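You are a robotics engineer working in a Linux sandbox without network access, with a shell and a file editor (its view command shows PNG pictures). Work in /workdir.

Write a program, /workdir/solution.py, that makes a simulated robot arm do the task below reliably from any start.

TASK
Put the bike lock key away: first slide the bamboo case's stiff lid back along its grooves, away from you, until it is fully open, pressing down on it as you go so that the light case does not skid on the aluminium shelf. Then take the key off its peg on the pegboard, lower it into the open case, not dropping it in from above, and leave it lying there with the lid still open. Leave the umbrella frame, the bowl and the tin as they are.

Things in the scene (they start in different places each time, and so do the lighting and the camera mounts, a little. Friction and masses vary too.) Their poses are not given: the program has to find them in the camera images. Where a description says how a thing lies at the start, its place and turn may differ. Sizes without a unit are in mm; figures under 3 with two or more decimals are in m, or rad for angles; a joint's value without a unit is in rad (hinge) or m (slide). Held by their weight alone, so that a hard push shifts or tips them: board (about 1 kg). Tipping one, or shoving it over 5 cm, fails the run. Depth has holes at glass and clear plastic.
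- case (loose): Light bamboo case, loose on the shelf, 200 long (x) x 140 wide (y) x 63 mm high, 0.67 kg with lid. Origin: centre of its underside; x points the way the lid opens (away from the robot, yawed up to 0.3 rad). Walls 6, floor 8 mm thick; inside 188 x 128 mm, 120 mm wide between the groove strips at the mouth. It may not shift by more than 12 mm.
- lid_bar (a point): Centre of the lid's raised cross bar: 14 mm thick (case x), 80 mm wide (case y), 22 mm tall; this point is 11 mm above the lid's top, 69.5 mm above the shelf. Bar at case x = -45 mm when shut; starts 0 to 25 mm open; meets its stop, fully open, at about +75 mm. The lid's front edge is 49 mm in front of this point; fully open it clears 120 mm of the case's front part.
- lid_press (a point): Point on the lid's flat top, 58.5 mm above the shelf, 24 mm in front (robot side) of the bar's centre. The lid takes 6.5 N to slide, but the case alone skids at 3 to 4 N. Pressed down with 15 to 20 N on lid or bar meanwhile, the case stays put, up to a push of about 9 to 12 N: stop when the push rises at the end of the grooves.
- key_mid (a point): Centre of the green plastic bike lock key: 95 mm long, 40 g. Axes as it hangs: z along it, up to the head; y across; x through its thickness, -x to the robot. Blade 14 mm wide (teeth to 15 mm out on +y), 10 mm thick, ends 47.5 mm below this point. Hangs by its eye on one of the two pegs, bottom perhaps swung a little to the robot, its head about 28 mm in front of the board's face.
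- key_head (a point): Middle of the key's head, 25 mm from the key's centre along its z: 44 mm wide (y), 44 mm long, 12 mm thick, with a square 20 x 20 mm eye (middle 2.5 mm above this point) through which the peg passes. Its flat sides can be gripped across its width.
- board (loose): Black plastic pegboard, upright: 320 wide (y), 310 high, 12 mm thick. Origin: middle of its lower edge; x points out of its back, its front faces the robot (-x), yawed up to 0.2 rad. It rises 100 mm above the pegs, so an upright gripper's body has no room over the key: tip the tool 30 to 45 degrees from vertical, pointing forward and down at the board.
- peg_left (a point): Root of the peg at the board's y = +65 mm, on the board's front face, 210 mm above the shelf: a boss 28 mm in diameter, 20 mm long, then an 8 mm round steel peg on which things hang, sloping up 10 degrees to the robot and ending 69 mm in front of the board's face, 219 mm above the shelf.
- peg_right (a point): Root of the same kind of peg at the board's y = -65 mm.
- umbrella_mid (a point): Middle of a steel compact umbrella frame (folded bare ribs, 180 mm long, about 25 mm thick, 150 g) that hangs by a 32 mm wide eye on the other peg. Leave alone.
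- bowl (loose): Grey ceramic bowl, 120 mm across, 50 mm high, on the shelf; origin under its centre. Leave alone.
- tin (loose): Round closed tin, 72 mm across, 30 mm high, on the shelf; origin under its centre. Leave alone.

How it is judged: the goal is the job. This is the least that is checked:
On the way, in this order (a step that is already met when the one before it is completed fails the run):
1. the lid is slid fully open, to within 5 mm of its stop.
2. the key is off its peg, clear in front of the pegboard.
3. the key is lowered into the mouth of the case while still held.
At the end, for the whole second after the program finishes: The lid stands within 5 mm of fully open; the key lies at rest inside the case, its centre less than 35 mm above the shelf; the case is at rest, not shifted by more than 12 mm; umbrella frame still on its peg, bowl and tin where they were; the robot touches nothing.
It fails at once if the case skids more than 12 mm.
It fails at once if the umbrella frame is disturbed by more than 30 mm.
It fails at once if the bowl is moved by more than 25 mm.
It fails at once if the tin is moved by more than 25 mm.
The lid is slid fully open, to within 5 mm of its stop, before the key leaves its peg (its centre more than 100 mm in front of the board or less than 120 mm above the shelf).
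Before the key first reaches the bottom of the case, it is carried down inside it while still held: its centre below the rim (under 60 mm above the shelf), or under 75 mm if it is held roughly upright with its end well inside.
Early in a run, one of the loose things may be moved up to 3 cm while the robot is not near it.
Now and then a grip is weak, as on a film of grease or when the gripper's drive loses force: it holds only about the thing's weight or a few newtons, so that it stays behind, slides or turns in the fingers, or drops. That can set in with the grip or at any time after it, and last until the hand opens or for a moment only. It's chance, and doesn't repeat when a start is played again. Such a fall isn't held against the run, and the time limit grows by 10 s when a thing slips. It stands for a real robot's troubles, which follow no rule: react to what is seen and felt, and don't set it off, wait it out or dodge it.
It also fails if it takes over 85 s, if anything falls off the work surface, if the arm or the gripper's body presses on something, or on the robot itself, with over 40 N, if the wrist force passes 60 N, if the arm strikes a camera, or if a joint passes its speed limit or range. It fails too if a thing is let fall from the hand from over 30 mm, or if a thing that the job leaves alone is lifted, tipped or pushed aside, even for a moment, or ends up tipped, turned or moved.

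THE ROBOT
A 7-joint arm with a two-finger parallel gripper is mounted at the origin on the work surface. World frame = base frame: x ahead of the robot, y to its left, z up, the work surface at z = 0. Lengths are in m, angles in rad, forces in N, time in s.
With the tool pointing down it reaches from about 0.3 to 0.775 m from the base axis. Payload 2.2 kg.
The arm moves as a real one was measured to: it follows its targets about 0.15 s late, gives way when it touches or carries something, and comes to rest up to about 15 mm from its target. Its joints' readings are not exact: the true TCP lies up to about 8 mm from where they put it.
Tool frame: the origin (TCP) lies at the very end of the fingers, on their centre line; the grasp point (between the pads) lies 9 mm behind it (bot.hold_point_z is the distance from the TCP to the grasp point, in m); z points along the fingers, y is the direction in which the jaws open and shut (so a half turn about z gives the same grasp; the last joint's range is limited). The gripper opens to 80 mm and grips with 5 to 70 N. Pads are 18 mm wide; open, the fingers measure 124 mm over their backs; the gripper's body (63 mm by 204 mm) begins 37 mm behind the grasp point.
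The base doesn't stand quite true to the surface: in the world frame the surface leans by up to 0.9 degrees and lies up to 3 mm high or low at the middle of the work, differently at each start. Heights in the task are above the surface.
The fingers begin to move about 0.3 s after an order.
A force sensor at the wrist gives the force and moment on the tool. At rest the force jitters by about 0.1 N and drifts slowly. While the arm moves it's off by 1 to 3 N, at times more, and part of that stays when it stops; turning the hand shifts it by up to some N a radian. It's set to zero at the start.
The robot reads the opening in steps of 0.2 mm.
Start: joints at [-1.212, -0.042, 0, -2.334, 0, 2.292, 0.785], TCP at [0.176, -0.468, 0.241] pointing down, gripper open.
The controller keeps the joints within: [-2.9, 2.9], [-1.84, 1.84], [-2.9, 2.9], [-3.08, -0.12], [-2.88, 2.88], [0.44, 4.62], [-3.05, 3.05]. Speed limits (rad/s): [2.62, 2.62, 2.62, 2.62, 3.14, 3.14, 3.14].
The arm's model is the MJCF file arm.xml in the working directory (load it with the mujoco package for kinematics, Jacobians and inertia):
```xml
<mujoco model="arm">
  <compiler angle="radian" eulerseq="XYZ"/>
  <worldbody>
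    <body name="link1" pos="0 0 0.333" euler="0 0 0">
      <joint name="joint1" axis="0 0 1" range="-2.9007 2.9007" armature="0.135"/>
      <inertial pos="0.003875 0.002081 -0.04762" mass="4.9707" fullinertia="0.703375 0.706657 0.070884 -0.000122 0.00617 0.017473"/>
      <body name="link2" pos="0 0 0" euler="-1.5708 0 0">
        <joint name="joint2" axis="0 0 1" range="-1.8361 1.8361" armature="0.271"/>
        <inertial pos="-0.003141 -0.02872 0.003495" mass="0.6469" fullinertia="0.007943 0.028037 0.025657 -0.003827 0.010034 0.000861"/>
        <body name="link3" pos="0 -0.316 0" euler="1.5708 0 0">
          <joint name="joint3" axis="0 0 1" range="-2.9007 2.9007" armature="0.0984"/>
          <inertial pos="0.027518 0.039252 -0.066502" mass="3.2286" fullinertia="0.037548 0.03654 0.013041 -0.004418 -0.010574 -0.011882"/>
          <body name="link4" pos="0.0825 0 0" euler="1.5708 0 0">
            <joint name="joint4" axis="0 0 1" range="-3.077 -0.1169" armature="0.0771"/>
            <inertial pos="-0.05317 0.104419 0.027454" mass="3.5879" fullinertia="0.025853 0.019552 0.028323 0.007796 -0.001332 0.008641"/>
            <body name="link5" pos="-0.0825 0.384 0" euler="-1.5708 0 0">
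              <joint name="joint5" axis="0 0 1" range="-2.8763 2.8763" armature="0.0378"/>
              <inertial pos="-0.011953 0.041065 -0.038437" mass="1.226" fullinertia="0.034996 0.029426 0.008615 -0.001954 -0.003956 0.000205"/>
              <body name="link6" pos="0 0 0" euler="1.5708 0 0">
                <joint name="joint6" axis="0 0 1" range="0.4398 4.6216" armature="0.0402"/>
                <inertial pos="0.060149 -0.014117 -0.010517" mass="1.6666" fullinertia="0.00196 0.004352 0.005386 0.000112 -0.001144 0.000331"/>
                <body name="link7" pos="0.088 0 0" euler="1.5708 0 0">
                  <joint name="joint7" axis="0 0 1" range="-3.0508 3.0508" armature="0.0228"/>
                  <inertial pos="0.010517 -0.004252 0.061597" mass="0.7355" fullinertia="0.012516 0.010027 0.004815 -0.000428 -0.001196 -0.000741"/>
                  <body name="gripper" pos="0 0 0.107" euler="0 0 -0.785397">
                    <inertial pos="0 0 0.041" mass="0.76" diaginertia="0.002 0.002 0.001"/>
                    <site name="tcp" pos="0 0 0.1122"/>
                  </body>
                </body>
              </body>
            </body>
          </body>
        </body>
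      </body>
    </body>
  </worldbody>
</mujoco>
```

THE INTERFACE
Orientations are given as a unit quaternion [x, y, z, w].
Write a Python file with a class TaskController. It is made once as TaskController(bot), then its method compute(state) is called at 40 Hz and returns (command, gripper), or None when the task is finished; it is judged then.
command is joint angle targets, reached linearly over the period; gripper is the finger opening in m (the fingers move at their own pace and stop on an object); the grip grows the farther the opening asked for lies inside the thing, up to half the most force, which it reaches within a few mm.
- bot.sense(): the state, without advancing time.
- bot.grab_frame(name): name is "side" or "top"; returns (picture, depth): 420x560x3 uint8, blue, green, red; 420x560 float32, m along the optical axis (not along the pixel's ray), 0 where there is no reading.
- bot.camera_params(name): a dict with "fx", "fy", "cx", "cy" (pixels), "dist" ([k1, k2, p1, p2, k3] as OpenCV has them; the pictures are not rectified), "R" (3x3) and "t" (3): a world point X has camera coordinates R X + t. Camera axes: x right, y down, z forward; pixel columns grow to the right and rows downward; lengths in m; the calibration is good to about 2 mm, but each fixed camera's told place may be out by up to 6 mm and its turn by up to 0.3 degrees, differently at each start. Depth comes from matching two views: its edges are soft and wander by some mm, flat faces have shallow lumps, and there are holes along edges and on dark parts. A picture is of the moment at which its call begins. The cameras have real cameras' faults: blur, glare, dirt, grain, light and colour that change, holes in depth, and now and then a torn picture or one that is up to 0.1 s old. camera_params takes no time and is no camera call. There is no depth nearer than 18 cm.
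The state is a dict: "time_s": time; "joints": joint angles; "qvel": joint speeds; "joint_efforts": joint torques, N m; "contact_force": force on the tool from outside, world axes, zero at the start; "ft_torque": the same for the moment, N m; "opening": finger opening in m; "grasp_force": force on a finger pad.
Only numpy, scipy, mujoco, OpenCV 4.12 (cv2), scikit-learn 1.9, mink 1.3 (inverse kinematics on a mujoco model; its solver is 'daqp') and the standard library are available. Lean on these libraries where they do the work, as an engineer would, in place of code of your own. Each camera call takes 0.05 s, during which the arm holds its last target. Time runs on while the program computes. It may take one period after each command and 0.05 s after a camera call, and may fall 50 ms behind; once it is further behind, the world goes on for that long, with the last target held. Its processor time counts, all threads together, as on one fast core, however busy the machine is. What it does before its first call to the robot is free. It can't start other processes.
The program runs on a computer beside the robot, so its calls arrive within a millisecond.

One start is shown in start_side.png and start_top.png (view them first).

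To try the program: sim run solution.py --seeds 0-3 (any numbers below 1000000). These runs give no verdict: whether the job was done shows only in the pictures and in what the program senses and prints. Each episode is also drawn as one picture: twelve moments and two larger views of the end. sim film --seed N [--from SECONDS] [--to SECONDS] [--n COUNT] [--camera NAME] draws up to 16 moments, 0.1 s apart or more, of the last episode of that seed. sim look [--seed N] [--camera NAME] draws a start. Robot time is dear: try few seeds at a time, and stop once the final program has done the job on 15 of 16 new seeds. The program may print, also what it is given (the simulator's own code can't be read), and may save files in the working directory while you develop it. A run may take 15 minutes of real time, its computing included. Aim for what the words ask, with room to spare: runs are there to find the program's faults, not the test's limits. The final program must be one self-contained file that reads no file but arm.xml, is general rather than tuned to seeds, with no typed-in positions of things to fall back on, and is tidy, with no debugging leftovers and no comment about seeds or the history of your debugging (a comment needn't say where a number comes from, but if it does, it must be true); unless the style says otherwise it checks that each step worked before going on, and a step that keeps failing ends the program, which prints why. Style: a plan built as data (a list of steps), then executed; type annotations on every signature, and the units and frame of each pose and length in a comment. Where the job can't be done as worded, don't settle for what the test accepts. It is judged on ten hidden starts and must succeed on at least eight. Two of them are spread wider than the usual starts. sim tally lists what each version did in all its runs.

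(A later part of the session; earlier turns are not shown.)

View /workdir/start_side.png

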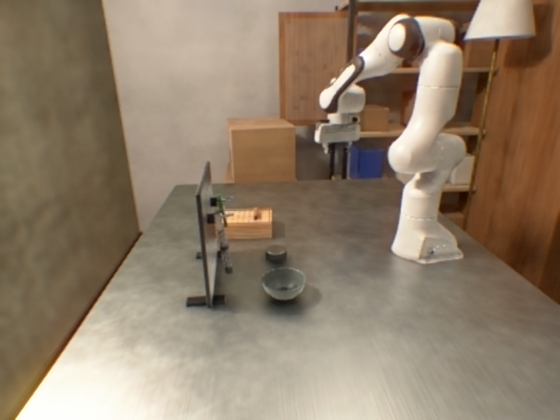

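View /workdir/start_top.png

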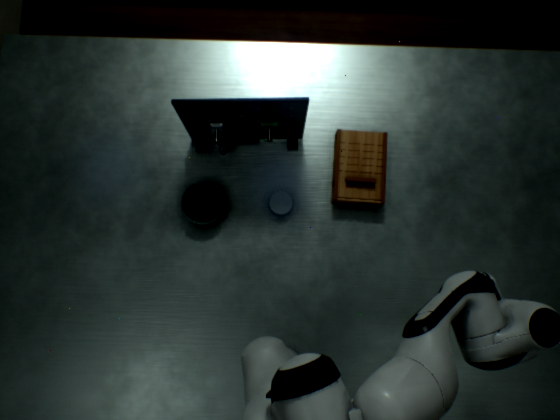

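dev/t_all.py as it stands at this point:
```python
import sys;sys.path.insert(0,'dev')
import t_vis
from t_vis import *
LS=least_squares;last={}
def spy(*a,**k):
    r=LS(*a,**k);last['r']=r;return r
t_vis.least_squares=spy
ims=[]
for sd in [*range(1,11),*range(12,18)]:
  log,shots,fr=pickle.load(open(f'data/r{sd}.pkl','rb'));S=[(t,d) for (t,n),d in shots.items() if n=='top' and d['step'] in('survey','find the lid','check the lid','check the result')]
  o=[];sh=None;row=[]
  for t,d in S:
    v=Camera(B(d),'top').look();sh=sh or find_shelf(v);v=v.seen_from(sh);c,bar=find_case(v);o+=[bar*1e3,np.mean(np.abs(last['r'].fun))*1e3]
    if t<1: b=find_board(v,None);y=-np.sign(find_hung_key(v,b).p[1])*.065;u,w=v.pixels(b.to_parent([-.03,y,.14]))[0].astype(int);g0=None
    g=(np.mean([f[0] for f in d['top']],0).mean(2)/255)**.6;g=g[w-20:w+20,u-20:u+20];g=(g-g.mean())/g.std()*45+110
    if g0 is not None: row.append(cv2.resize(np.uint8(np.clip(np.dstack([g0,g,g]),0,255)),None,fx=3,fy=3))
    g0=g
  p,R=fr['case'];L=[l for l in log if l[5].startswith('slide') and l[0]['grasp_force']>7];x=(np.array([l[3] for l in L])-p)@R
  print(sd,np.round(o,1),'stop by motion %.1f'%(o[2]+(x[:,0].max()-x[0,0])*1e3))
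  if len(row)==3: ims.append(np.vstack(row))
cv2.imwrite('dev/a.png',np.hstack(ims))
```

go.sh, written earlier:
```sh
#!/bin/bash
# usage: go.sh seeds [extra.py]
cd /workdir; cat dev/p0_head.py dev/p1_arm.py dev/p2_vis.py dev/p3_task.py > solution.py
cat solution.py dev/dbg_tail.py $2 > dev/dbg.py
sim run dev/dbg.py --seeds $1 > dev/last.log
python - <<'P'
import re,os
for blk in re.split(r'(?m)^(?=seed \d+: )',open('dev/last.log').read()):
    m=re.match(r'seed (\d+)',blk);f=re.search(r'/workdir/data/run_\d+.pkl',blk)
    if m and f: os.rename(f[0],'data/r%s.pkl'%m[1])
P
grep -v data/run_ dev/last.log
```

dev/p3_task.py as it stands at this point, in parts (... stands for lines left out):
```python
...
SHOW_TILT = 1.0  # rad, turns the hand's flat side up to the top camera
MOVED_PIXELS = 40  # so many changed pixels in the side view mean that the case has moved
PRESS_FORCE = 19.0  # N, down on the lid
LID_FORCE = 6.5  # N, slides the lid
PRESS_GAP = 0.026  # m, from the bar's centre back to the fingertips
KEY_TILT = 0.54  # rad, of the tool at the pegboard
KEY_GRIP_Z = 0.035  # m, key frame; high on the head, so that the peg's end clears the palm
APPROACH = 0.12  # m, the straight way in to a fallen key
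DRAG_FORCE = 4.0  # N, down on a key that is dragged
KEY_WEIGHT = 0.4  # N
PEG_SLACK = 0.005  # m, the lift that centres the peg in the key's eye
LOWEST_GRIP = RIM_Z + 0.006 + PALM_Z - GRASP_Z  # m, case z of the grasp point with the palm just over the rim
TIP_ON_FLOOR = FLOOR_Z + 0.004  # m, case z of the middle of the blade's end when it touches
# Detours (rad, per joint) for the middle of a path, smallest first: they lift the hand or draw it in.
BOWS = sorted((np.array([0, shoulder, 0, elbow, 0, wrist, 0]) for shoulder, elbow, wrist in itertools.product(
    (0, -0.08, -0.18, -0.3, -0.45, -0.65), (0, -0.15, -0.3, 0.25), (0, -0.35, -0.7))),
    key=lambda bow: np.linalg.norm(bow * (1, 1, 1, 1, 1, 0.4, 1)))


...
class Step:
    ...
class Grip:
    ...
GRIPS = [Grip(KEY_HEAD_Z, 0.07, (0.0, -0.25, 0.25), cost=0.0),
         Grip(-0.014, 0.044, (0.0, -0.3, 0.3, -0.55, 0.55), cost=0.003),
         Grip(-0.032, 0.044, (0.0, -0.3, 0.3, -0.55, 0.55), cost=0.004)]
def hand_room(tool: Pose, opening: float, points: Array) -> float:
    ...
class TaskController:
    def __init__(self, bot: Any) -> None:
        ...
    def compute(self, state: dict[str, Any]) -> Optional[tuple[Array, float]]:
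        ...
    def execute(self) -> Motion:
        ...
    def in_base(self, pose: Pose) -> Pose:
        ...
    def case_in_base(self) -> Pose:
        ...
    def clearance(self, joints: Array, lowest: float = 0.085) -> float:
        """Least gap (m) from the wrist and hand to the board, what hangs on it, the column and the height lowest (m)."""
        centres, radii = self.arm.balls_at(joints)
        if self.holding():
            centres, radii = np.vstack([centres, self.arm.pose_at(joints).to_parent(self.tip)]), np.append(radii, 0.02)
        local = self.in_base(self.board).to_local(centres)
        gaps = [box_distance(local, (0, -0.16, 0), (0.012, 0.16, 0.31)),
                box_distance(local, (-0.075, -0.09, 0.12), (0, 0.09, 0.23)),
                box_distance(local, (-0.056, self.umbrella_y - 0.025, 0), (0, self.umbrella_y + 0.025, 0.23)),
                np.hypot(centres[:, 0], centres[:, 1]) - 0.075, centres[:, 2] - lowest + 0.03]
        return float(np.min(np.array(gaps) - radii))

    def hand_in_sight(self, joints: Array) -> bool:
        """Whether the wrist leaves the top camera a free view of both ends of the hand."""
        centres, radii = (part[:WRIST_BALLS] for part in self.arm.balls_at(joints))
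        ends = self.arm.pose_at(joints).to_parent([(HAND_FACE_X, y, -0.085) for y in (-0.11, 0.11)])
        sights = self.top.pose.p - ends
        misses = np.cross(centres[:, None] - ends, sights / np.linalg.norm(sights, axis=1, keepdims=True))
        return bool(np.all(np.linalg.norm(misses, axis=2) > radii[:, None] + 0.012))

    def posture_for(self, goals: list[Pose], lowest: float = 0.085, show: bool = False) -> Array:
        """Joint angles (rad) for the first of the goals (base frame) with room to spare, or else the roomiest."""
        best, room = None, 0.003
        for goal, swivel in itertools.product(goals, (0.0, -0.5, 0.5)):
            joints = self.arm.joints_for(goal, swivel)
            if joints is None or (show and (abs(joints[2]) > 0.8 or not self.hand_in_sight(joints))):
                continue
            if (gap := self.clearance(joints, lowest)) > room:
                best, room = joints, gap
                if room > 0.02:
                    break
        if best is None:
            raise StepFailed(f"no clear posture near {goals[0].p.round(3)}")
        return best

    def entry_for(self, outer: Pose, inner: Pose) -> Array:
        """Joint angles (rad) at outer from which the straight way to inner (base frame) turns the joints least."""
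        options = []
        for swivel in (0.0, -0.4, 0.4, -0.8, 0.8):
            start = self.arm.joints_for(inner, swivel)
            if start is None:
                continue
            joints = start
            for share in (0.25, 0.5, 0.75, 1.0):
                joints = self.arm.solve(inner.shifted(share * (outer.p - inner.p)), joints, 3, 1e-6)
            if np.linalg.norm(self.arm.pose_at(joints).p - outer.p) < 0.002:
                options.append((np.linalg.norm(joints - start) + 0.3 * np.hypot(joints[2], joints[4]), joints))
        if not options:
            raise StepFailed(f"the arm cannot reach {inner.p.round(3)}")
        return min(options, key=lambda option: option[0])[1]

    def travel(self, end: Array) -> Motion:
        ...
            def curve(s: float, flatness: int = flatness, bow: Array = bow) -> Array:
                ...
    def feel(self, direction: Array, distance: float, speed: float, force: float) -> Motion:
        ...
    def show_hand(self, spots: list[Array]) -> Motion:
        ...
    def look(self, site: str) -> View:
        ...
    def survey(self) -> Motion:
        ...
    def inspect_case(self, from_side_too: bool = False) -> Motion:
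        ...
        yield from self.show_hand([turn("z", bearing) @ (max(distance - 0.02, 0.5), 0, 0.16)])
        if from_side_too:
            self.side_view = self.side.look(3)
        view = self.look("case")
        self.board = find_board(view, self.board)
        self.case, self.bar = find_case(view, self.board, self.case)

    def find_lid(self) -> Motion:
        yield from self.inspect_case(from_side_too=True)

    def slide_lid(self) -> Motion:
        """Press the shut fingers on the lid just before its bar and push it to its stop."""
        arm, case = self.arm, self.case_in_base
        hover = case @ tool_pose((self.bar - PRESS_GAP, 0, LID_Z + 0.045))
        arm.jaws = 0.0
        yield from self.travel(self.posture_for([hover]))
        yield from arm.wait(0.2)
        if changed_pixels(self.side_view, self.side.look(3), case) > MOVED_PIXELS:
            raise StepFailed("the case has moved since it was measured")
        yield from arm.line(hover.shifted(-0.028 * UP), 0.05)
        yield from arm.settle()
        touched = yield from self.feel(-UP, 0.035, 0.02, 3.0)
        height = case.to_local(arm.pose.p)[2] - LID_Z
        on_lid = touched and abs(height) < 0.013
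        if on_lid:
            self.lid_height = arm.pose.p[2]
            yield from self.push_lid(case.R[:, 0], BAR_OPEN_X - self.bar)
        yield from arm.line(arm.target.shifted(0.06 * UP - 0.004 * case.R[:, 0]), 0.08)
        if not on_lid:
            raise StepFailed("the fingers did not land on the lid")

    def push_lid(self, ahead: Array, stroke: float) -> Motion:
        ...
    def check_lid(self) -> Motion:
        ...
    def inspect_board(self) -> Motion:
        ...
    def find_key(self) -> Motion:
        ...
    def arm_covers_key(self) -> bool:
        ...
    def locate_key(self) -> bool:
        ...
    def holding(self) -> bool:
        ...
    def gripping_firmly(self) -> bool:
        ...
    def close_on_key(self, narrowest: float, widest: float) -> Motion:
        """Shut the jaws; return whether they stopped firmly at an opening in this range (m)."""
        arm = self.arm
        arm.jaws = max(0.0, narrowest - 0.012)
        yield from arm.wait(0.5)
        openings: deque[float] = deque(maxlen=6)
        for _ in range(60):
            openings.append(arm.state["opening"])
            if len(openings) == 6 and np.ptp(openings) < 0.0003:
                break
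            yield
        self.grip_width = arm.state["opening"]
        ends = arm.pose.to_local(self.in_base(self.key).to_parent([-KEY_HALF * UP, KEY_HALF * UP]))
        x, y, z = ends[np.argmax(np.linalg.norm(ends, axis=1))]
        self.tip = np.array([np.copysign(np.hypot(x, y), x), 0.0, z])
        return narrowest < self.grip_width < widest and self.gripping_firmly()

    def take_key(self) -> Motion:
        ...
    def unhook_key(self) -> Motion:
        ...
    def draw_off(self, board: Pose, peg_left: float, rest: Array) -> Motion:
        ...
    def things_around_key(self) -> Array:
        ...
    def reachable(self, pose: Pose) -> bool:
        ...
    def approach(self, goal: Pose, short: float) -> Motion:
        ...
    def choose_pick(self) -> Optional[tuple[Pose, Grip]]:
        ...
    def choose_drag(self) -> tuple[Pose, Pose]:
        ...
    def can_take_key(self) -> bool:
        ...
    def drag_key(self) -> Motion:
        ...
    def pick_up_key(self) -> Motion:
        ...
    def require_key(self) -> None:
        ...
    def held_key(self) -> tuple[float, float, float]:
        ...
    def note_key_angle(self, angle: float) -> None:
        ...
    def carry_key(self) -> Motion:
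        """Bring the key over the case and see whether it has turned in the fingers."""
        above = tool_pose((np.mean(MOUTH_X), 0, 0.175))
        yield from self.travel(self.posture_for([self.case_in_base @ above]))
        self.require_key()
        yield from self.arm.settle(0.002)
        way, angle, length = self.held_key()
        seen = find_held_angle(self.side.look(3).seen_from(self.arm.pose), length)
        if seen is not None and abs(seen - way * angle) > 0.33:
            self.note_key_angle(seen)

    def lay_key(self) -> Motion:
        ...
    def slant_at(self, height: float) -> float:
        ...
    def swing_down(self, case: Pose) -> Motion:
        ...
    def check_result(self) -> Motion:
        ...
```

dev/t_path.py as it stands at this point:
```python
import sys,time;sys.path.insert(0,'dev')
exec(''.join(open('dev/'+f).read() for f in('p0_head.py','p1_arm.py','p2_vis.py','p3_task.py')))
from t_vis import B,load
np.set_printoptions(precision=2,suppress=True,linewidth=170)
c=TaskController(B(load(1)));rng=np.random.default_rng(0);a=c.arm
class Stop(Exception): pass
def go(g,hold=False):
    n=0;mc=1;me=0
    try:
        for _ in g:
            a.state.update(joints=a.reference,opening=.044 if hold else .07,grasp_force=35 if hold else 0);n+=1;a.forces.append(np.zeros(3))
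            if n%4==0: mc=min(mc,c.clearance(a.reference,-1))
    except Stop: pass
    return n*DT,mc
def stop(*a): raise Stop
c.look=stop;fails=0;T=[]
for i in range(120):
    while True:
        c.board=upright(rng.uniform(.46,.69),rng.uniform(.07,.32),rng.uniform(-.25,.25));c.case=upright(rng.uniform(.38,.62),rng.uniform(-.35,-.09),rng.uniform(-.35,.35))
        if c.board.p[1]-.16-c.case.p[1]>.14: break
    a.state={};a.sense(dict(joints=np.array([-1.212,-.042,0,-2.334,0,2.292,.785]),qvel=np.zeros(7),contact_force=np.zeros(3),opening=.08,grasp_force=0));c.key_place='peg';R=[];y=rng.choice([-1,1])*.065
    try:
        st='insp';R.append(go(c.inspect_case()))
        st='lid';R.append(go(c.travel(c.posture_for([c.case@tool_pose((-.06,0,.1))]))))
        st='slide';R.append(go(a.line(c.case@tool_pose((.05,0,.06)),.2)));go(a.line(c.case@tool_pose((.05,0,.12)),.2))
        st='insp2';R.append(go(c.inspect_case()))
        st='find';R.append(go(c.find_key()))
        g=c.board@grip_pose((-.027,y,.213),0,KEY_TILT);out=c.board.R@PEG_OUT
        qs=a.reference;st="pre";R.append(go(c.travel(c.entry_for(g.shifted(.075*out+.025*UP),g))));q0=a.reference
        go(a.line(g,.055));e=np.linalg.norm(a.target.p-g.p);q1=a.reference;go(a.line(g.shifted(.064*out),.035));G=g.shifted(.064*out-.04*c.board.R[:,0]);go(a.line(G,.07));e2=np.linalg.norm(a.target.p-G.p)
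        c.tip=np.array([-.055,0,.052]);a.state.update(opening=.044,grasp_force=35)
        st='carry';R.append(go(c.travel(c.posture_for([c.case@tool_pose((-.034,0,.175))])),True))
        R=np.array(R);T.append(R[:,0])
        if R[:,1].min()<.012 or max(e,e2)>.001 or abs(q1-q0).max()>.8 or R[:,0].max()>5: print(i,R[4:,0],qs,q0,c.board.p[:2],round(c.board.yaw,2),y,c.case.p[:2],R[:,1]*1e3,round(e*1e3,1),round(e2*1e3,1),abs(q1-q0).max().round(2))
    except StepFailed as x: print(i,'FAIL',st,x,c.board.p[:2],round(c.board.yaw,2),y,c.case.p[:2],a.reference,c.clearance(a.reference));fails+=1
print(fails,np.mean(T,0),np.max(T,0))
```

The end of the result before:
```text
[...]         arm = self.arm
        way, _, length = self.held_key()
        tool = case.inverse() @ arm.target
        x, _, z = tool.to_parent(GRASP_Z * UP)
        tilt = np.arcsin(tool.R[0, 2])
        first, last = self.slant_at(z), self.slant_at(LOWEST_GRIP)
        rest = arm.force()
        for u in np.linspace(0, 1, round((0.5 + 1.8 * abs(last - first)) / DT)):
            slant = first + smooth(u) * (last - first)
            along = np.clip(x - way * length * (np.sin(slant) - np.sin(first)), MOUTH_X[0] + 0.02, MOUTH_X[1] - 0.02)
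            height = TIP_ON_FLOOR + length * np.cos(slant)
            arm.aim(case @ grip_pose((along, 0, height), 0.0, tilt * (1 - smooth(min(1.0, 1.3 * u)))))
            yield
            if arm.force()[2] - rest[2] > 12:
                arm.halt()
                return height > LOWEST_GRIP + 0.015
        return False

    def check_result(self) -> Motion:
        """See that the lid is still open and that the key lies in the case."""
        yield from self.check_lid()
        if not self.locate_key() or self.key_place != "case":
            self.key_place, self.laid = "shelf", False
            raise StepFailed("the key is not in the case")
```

```bash
cd /workdir; python - <<'E'
s=open('dev/p3_task.py').read()
a=s.index("    def posture_for(");b=s.index("    def entry_for(")
s=s[:a]+'''    def posture_for(self, goals: list[Pose], onward: Optional[Array] = None, show: bool = False) -> Array:
        """Joint angles (rad) for the first of the goals (base frame) with room to spare, or else the roomiest.

        onward: a straight move (m, base frame) from there that needs room too. show: keep the hand in sight.
        """
        best, room = None, -0.003
        for goal, swivel in itertools.product(goals, (0.0, -0.5, 0.5)):
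            joints = self.arm.joints_for(goal, swivel)
            if joints is None or (show and (abs(joints[2]) > 0.8 or not self.hand_in_sight(joints))):
                continue
            gap = self.clearance(joints)
            for share in () if onward is None else (0.5, 1.0):
                later = self.arm.solve(goal.shifted(share * onward), joints, 4, 1e-5)
                gap = min(gap, self.clearance(later, lowest=-1.0))
            if gap > room:
                best, room = joints, gap
                if room > 0.015:
                    break
        if best is None:
            raise StepFailed(f"no clear posture near {goals[0].p.round(3)}")
        return best

'''+s[b:]
s=s.replace('''        hover = case @ tool_pose((self.bar - PRESS_GAP, 0, LID_Z + 0.045))
        arm.jaws = 0.0
        yield from self.travel(self.posture_for([hover]))
''','''        stroke = BAR_OPEN_X - self.bar
        hovers = [case @ tool_pose((self.bar - PRESS_GAP - 0.004 * abs(yaw), 0, LID_Z + 0.045), yaw)
                  for yaw in (0.0, -0.6, 0.6, -1.2, 1.2)]
        arm.jaws = 0.0
        yield from self.travel(self.posture_for(hovers, onward=case.R @ (stroke, 0, -0.045)))
''').replace("arm.line(hover.shifted(-0.028 * UP), 0.05)","arm.line(arm.target.shifted(-0.028 * UP), 0.05)").replace("case.R[:, 0], BAR_OPEN_X - self.bar)","case.R[:, 0], stroke)")
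s=s.replace('''        above = tool_pose((np.mean(MOUTH_X), 0, 0.175))
        yield from self.travel(self.posture_for([self.case_in_base @ above]))''','''        above = self.case_in_base @ tool_pose((np.mean(MOUTH_X), 0, 0.175))
        yield from self.travel(self.posture_for([above], onward=above.R @ (0.035, 0, 0.15)))''')
s=s.replace('''"""Least gap (m) from the wrist and hand to the board, what hangs on it, the column and the height lowest (m)."""''','''"""Least gap (m) from wrist, hand and held key to the board, its things, the column and a height (m)."""''')
s=s.replace("        gaps = [box_distance(local, (0, -0.16, 0), (0.012, 0.16, 0.31)),\n                box_distance(local, (-0.075, -0.09, 0.12), (0, 0.09, 0.23)),","        gaps = [box_distance(local, (0, -0.16, 0), (0.012, 0.16, 0.31)),  # m, board frame: board, pegs, umbrella\n                box_distance(local, (-0.075, -0.09, 0.12), (0, 0.09, 0.23)),")
s=s.replace('''        arm.jaws = max(0.0, narrowest - 0.012)
        yield from arm.wait(0.5)
        openings: deque[float] = deque(maxlen=6)
        for _ in range(60):
            openings.append(arm.state["opening"])
            if len(openings) == 6 and np.ptp(openings) < 0.0003:
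''','''        arm.jaws = max(0.0, narrowest - 0.012)
        openings = [arm.state["opening"]]
        for _ in range(80):
            openings.append(arm.state["opening"])
            if openings[-1] < openings[0] - 0.002 and np.ptp(openings[-6:]) < 0.0003:
''')
s=s.replace("# m, case z of the middle of the blade's end when it touches","# m, case z of the middle of the key's end when it touches")
s=s.replace("    def find_lid(self) -> Motion:\n",'    def find_lid(self) -> Motion:\n        """Measure the case and its lid, and keep a side view to tell later whether it has moved."""\n')
open('dev/p3_task.py','w').write(s)
s=open('dev/t_path.py').read()
s=s.replace("c.posture_for([c.case@tool_pose((-.06,0,.1))]))))","c.posture_for([c.case@tool_pose((-.07,0,.1),w) for w in(0,-.6,.6,-1.2,1.2)],c.case.R@(.12,0,-.045)))))")
s=s.replace("a.line(c.case@tool_pose((.05,0,.06)),.2)));go(a.line(c.case@tool_pose((.05,0,.12)),.2))","a.line(a.target.shifted(c.case.R@(.12,0,-.04)),.2)));go(a.line(a.target.shifted(.06*UP),.2))")
s=s.replace("c.posture_for([c.case@tool_pose((-.034,0,.175))])","c.posture_for([c.case@tool_pose((-.034,0,.175))],c.case.R@(.035,0,-.15))").replace(">.14: break",">.1: break").replace("range(120)","range(250)").replace("<.012 or","<.003 or")
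open('dev/t_path.py','w').write(s)
E
python dev/t_path.py | cut -c1-260; python dev/t_all.py | tail -3
```

```text
3 [2.62 1.48 1.9 ] [ 0.53 -0.68  0.03 -3.04  0.24  3.37  0.6 ] [ 0.28 -0.6  -0.42 -3.04 -0.75  2.97  1.28] [0.47 0.1 ] 0.09 -0.065 [ 0.54 -0.19] [153.3   31.28  -4.77   3.34  42.9   -9.66 -26.57] 0.0 8.0 0.43
9 [3.7  1.4  2.02] [ 0.66 -0.12 -0.   -2.96 -0.    3.84  0.79] [ 0.5  -0.55 -0.23 -2.94 -0.99  2.74  2.07] [0.47 0.17] -0.15 -0.065 [ 0.4 -0.2] [128.   124.34  68.83  71.79  24.24   2.94 -17.13] 0.0 0.0 0.37
71 [3.05 1.5  2.25] [ 0.71 -0.11 -0.   -2.94 -0.    3.84  0.79] [ 0.6  -0.56 -0.25 -2.93 -1.    2.68  2.16] [0.46 0.19] -0.16 -0.065 [ 0.61 -0.12] [136.28  24.26  24.24  58.83  28.34   3.19 -15.18] 0.0 0.0 0.36
80 [3.5  1.28 1.9 ] [ 0.52 -0.14 -0.   -2.99 -0.    3.84  0.79] [ 0.3  -0.51 -0.24 -2.93 -0.96  2.84  1.91] [0.5  0.11] -0.19 -0.065 [ 0.4  -0.21] [128.   109.17  39.83  43.59  28.46  10.54 -11.79] 0.0 0.0 0.37
84 [2.33 0.8  1.7 ] [ 0.55 -0.59 -0.   -2.99  0.    3.4   0.79] [ 0.22 -0.48 -0.07 -3.01  0.    3.06  0.72] [0.48 0.15] 0.21 -0.065 [ 0.49 -0.12] [128.    54.98  12.8   10.23  28.97  16.35  24.98] 0.0 12.7 0.37
96 [3.23 1.12 1.98] [ 0.55 -0.19 -0.   -3.04  0.    3.85  0.79] [ 0.23 -0.48 -0.2  -2.95 -0.78  2.97  1.57] [0.5  0.13] -0.02 -0.065 [ 0.58 -0.18] [162.19  16.35   7.87  31.58  26.9   16.36  -6.74] 0.0 0.0 0.38
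114 [3.23 1.33 1.85] [ 0.66 -0.18 -0.   -3.03  0.    3.85  0.79] [ 0.37 -0.59 -0.17 -3.   -0.89  2.83  1.87] [0.46 0.16] -0.08 -0.065 [ 0.48 -0.12] [128.    56.89   2.88   0.85  30.09  -6.65 -33.11] 0.0 0.0 0.4
116 [3.28 1.18 1.95] [ 0.45 -0.16 -0.   -3.01  0.    3.85  0.79] [ 0.23 -0.47 -0.3  -2.91 -0.94  2.92  1.75] [0.51 0.08] -0.16 -0.065 [ 0.57 -0.35] [210.15 102.22  80.14 100.75  51.02  16.6   -4.13] 0.0 0.0 0.37
131 [2.4  0.8  1.73] [ 0.52 -0.48 -0.   -2.91  0.    3.43  0.79] [ 0.09 -0.45  0.09 -2.98 -0.08  3.07  0.95] [0.5  0.14] 0.09 -0.065 [ 0.55 -0.17] [184.09  72.02  15.43  16.61  26.16  16.35  21.5 ] 0.0 3.9 0.35
132 [2.5  1.28 1.53] [ 0.52 -0.69  0.04 -3.04  0.38  3.36  0.5 ] [ 0.41 -0.5  -0.17 -2.97 -0.75  2.97  1.56] [0.48 0.1 ] 0.18 0.065 [ 0.47 -0.2 ] [128.    91.61  31.29  27.26  37.6   16.45 -11.2 ] 0.0 0.0 0.38
147 FAIL lid no clear posture near [ 0.39 -0.18  0.1 ] [0.47 0.12] -0.2 -0.065 [ 0.46 -0.17] [-0.86  0.4  -0.   -2.78 -0.    4.18  0.79] 0.07938517215303698
171 [2.75 0.93 2.93] [ 0.53 -0.56 -0.   -2.97  0.    3.41  0.79] [-0.09 -0.59  0.46 -3.04  0.54  3.    0.61] [0.47 0.13] 0.02 -0.065 [ 0.59 -0.18] [149.01  18.49  12.66  33.69  56.28  16.28  21.72] 0.0 2.9 0.4
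178 [3.35 1.55 2.48] [ 0.61 -0.07 -0.   -2.89  0.    3.83  0.79] [ 0.61 -0.5  -0.34 -2.87 -1.07  2.67  2.2 ] [0.49 0.15] -0.24 -0.065 [ 0.6  -0.27] [203.54 116.92  99.36 117.96  40.02  16.37   2.03] 0.0 0.0 0.34
189 [3.55 1.33 2.25] [ 0.75 -0.11 -0.   -2.94 -0.    3.84  0.79] [ 0.64 -0.48 -0.33 -2.88 -1.04  2.8   2.  ] [0.47 0.23] 0.03 -0.065 [ 0.47 -0.16] [128.   128.24  62.52  65.52  29.61  16.35  -1.29] 0.0 0.0 0.36
191 [2.58 1.58 2.15] [ 0.59 -0.71  0.08 -3.04  0.6   3.35  0.34] [ 0.47 -0.53 -0.19 -2.98 -0.83  2.92  1.69] [0.46 0.1 ] 0.15 0.065 [ 0.46 -0.2 ] [128.    60.07  15.34  20.36  29.07   5.55 -22.75] 0.0 0.0 0.39
206 [2.93 0.9  2.2 ] [ 0.62 -0.72  0.1  -3.04  0.69  3.35  0.27] [ 0.18 -0.57  0.39 -3.04  0.3   3.02  0.83] [0.46 0.12] 0.24 0.065 [ 0.52 -0.32] [214.73 110.92 108.91 132.7   39.4   16.35  27.13] 0.0 10.5 0.38
231 [3.1  0.8  1.48] [ 0.58 -0.6  -0.   -2.99  0.    3.4   0.79] [ 0.21 -0.54 -0.07 -3.04 -0.22  3.04  0.98] [0.47 0.16] 0.17 -0.065 [ 0.49 -0.32] [196.24 154.98 153.13 171.1   36.26  16.29 -12.48] 0.0 9.3 0.39
245 [3.18 0.8  1.73] [ 0.62 -0.5  -0.   -2.92  0.    3.43  0.79] [ 0.22 -0.44  0.04 -2.97 -0.04  3.07  0.86] [0.48 0.19] 0.22 -0.065 [ 0.51 -0.31] [204.41 204.72 168.49 178.57  33.84  16.35  30.67] 0.0 5.2 0.35
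249 [2.83 0.8  1.7 ] [ 0.52 -0.57 -0.   -2.97  0.    3.41  0.79] [ 0.16 -0.48 -0.01 -3.    0.    3.06  0.77] [0.49 0.14] 0.16 -0.065 [ 0.46 -0.26] [133.08 133.38  79.47  82.11  29.93  16.35  23.88] 0.0 13.2 0.37
1 [2.17 1.57 0.62 1.99 2.67 1.29 1.98] [2.27 1.62 0.62 2.05 4.   1.8  3.75]
Traceback (most recent call last):
  File "/workdir/dev/t_all.py", line 13, in <module>
    v=Camera(B(d),'top').look();sh=sh or find_shelf(v);v=v.seen_from(sh);c,bar=find_case(v);o+=[bar*1e3,np.mean(np.abs(last['r'].fun))*1e3]
                                                                               ~~~~~~~~~^^^
TypeError: find_case() missing 2 required positional arguments: 'board' and 'before'
```

```bash
cd /workdir; python - <<'E'
s=open('dev/p3_task.py').read()
s=s.replace("                np.hypot(centres[:, 0], centres[:, 1]) - 0.075, centres[:, 2] - lowest + 0.03]","                box_distance(centres, (0, 0, 0), (0, 0, 0.333)) - 0.075,  # m, base frame: the arm's column\n                centres[:, 2] - lowest + 0.03]")
open('dev/p3_task.py','w').write(s)
E
python dev/t_path.py | cut -c1-260 | awk '{print}' | sed 's/\[[^]]*\] \[[^]]*\] \[[^]]*\] //' | tail -14; dev/go.sh 100-103
```

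```text
3 [0.47 0.1 ] 0.09 -0.065 [ 0.54 -0.19] [153.3   31.28  -4.77   3.34  42.9   15.82  -0.16] 0.0 8.0 0.43
84 [0.48 0.15] 0.21 -0.065 [ 0.49 -0.12] [128.    54.98  12.8   10.23  28.97  16.35  24.98] 0.0 12.7 0.37
114 [0.46 0.16] -0.08 -0.065 [ 0.48 -0.12] [128.    56.89   2.88   0.85  30.09  16.41   4.02] 0.0 0.0 0.4
131 [0.5  0.14] 0.09 -0.065 [ 0.55 -0.17] [184.09  72.02  15.43  16.61  26.16  16.35  33.49] 0.0 3.9 0.35
147 FAIL lid no clear posture near [ 0.39 -0.18  0.1 ] [0.47 0.12] -0.2 -0.065 [ 0.46 -0.17] [-0.86  0.4  -0.   -2.78 -0.    4.18  0.79] 0.07938517215303698
171 [0.47 0.13] 0.02 -0.065 [ 0.59 -0.18] [149.01  18.49  12.66  33.69  56.28  16.28  21.72] 0.0 2.9 0.4
206 [0.46 0.12] 0.24 0.065 [ 0.52 -0.32] [214.73 110.92 108.91 132.7   37.46  16.35  27.13] 0.0 10.5 0.38
231 [0.47 0.16] 0.17 -0.065 [ 0.49 -0.32] [196.24 154.98 153.13 171.1   36.26  16.29  18.69] 0.0 9.3 0.39
245 [0.48 0.19] 0.22 -0.065 [ 0.51 -0.31] [204.41 204.72 168.49 178.57  33.84  16.35  31.5 ] 0.0 5.2 0.35
249 [0.49 0.14] 0.16 -0.065 [ 0.46 -0.26] [133.08 133.38  79.47  82.11  29.93  16.35  23.88] 0.0 13.2 0.37
1 [2.17 1.57 0.62 1.99 2.67 1.29 1.98] [2.27 1.62 0.62 2.05 4.   1.8  3.75]
seed 100: ran (37.98 s, 0.97 s of it while the program computed)
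  peaks (forces smoothed over 0.04 s; joint_speed as a share of its limit): {'wrist_N': 22.27, 'joint_speed': 0.55}
  printed:
    0.0 survey: case [ 0.4613 -0.2035] -0.256 bar -0.0180 board [0.5972 0.2187] 0.08 err [0. 0. 0.]
    2.5 find the lid: case [ 0.4608 -0.2034] -0.254 bar -0.0180 board [0.5974 0.2193] 0.07 err [-8.9136 -7.3924 -3.2032]
    changed 0
    13.2 slide the lid: lid felt-seen 2.0
    15.2 check the lid: case [ 0.4608 -0.204 ] -0.261 bar 0.0788 board [0.5973 0.221 ] 0.07 err [-8.5351 -6.942  -3.0914]
    18.1 find the key: peg head [-0.0289  0.065   0.203 ] board [0.5975 0.2199] err [ -6.871  -11.6755  -6.2489]
    25.3 take the key: grip 0.0437 35.0
    27.1 carry the key: 
    34.2 lay the key down: 
    36.1 check the result: case [ 0.4611 -0.2042] -0.260 bar 0.0786 board [0.5971 0.2194] 0.08 err [-9.7408 -6.5007 -1.8495] key [-0.0325 -0.0022  0.0128]
    Done: the key lies in the open case.
    MOVED mm: bowl/tin [2.3 1.8] board [-0.3  0.1] 0.002 case [ 0.4 -0.8] -0.006 umbrella dz 3.2
seed 101: ran (39.48 s, 0.98 s of it while the program computed)
  peaks (forces smoothed over 0.04 s; joint_speed as a share of its limit): {'wrist_N': 22.02, 'joint_speed': 0.55}
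  printed:
    0.1 survey: case [ 0.4788 -0.2926] 0.075 bar -0.0370 board [0.5864 0.273 ] 0.19 err [0. 0. 0.]
    2.5 find the lid: case [ 0.4785 -0.2927] 0.077 bar -0.0371 board [0.5864 0.2732] 0.19 err [-5.8498  2.0516 -0.9385]
    changed 0
    13.9 slide the lid: lid felt-seen -3.6
    15.9 check the lid: case [ 0.4791 -0.2946] 0.051 bar 0.0757 board [0.5865 0.2726] 0.19 err [-5.95    2.0737  0.7331]
    19.1 find the key: peg head [-0.0304  0.0662  0.203 ] board [0.5867 0.2724] err [-2.9511 -6.2179 -0.7102]
    26.3 take the key: grip 0.0437 35.0
    28.6 carry the key: 
    35.6 lay the key down: 
    37.5 check the result: case [ 0.479  -0.2946] 0.054 bar 0.0760 board [0.5864 0.2729] 0.20 err [-6.757   1.8897  0.3349] key [-0.0277  0.0011  0.0135]
    Done: the key lies in the open case.
    MOVED mm: bowl/tin [0.1 0.4] board [ 0.1 -0.3] 0.003 case [ 0.6 -1.9] -0.024 umbrella dz 3.6
seed 102: ran (38.17 s, 0.92 s of it while the program computed)
  peaks (forces smoothed over 0.04 s; joint_speed as a share of its limit): {'wrist_N': 22.21, 'joint_speed': 0.55}
  printed:
    0.0 survey: case [ 0.4159 -0.2456] -0.119 bar -0.0259 board [0.6207 0.2648] 0.20 err [0. 0. 0.]
    2.6 find the lid: case [ 0.4161 -0.2457] -0.113 bar -0.0273 board [0.6212 0.2649] 0.20 err [0.9562 8.6168 0.037 ]
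    changed 0
    13.4 slide the lid: lid felt-seen -3.0
    15.3 check the lid: case [ 0.4151 -0.2467] -0.125 bar 0.0801 board [0.6212 0.2641] 0.20 err [ 1.0783  8.1547 -0.1565]
    18.5 find the key: peg head [-0.0252 -0.0647  0.203 ] board [0.6212 0.2639] err [ 1.4532 -0.1532  2.5456]
    25.5 take the key: grip 0.0437 11.4
    27.3 carry the key: 
    34.4 lay the key down: 
    36.2 check the result: case [ 0.4152 -0.2467] -0.129 bar 0.0791 board [0.6211 0.2647] 0.19 err [0.7824 8.7708 0.0623] key [-0.0415 -0.0002  0.0127]
    Done: the key lies in the open case.
    MOVED mm: bowl/tin [0.9 1.6] board [-0.1 -0.2] -0.003 case [-0.9 -1. ] -0.015 umbrella dz 3.0
seed 103: ran (69.01 s, 1.43 s of it while the program computed)
  peaks (forces smoothed over 0.04 s; joint_speed as a share of its limit): {'wrist_N': 22.0, 'joint_speed': 0.66}
  printed:
    0.0 survey: case [ 0.4367 -0.185 ] 0.210 bar -0.0222 board [0.4791 0.1159] 0.08 err [0. 0. 0.]
    2.5 find the lid: case [ 0.4367 -0.1863] 0.216 bar -0.0210 board [0.479  0.1154] 0.08 err [-4.9889 14.9634 -3.005 ]
    changed 0
    13.3 slide the lid: lid felt-seen -2.0
    15.3 check the lid: case [ 0.4372 -0.1869] 0.218 bar 0.0784 board [0.4793 0.1146] 0.08 err [-4.2304 13.8968 -4.2935]
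    18.1 find the key: peg head [-0.0244  0.0672  0.203 ] board [0.4792 0.1156] err [-2.5371  6.623  -4.1865]
    25.3 take the key: grip 0.0437 35.0
    27.6 carry the key: 
    29.3 s: 'lay the key down' failed: the key met the case too high up
    30.3 carry the key: 
    37.6 lay the key down: 
    39.4 s: 'check the result' failed: the key is not in the case
    40.9 find the key: shelf head [-0.1146 -0.2999  0.0319] board [0.4791 0.115 ] err [-2.5371  6.623  -4.1865]
    49.7 take the key: grip 0.0195 34.9
    52.5 carry the key: 
    56.8 s: 'lay the key down' failed: the key met the case too high up
    58.0 carry the key: 
    65.3 lay the key down: 
    67.1 check the result: case [ 0.4376 -0.1865] 0.217 bar 0.0777 board [0.4813 0.1174] 0.09 err [-5.0224 13.889  -4.1433] key [-0.0461  0.0011  0.013 ]
    Done: the key lies in the open case.
    MOVED mm: bowl/tin [2.4 2.3] board [2.3 2. ] 0.014 case [ 0.9 -0.2] 0.0 umbrella dz 18.4
seed 100 drawn, picture: /workdir/pics/film_48_100.png
seed 101 drawn, picture: /workdir/pics/film_48_101.png
seed 102 drawn, picture: /workdir/pics/film_48_102.png
seed 103 drawn, picture: /workdir/pics/film_48_103.png
4 run
```

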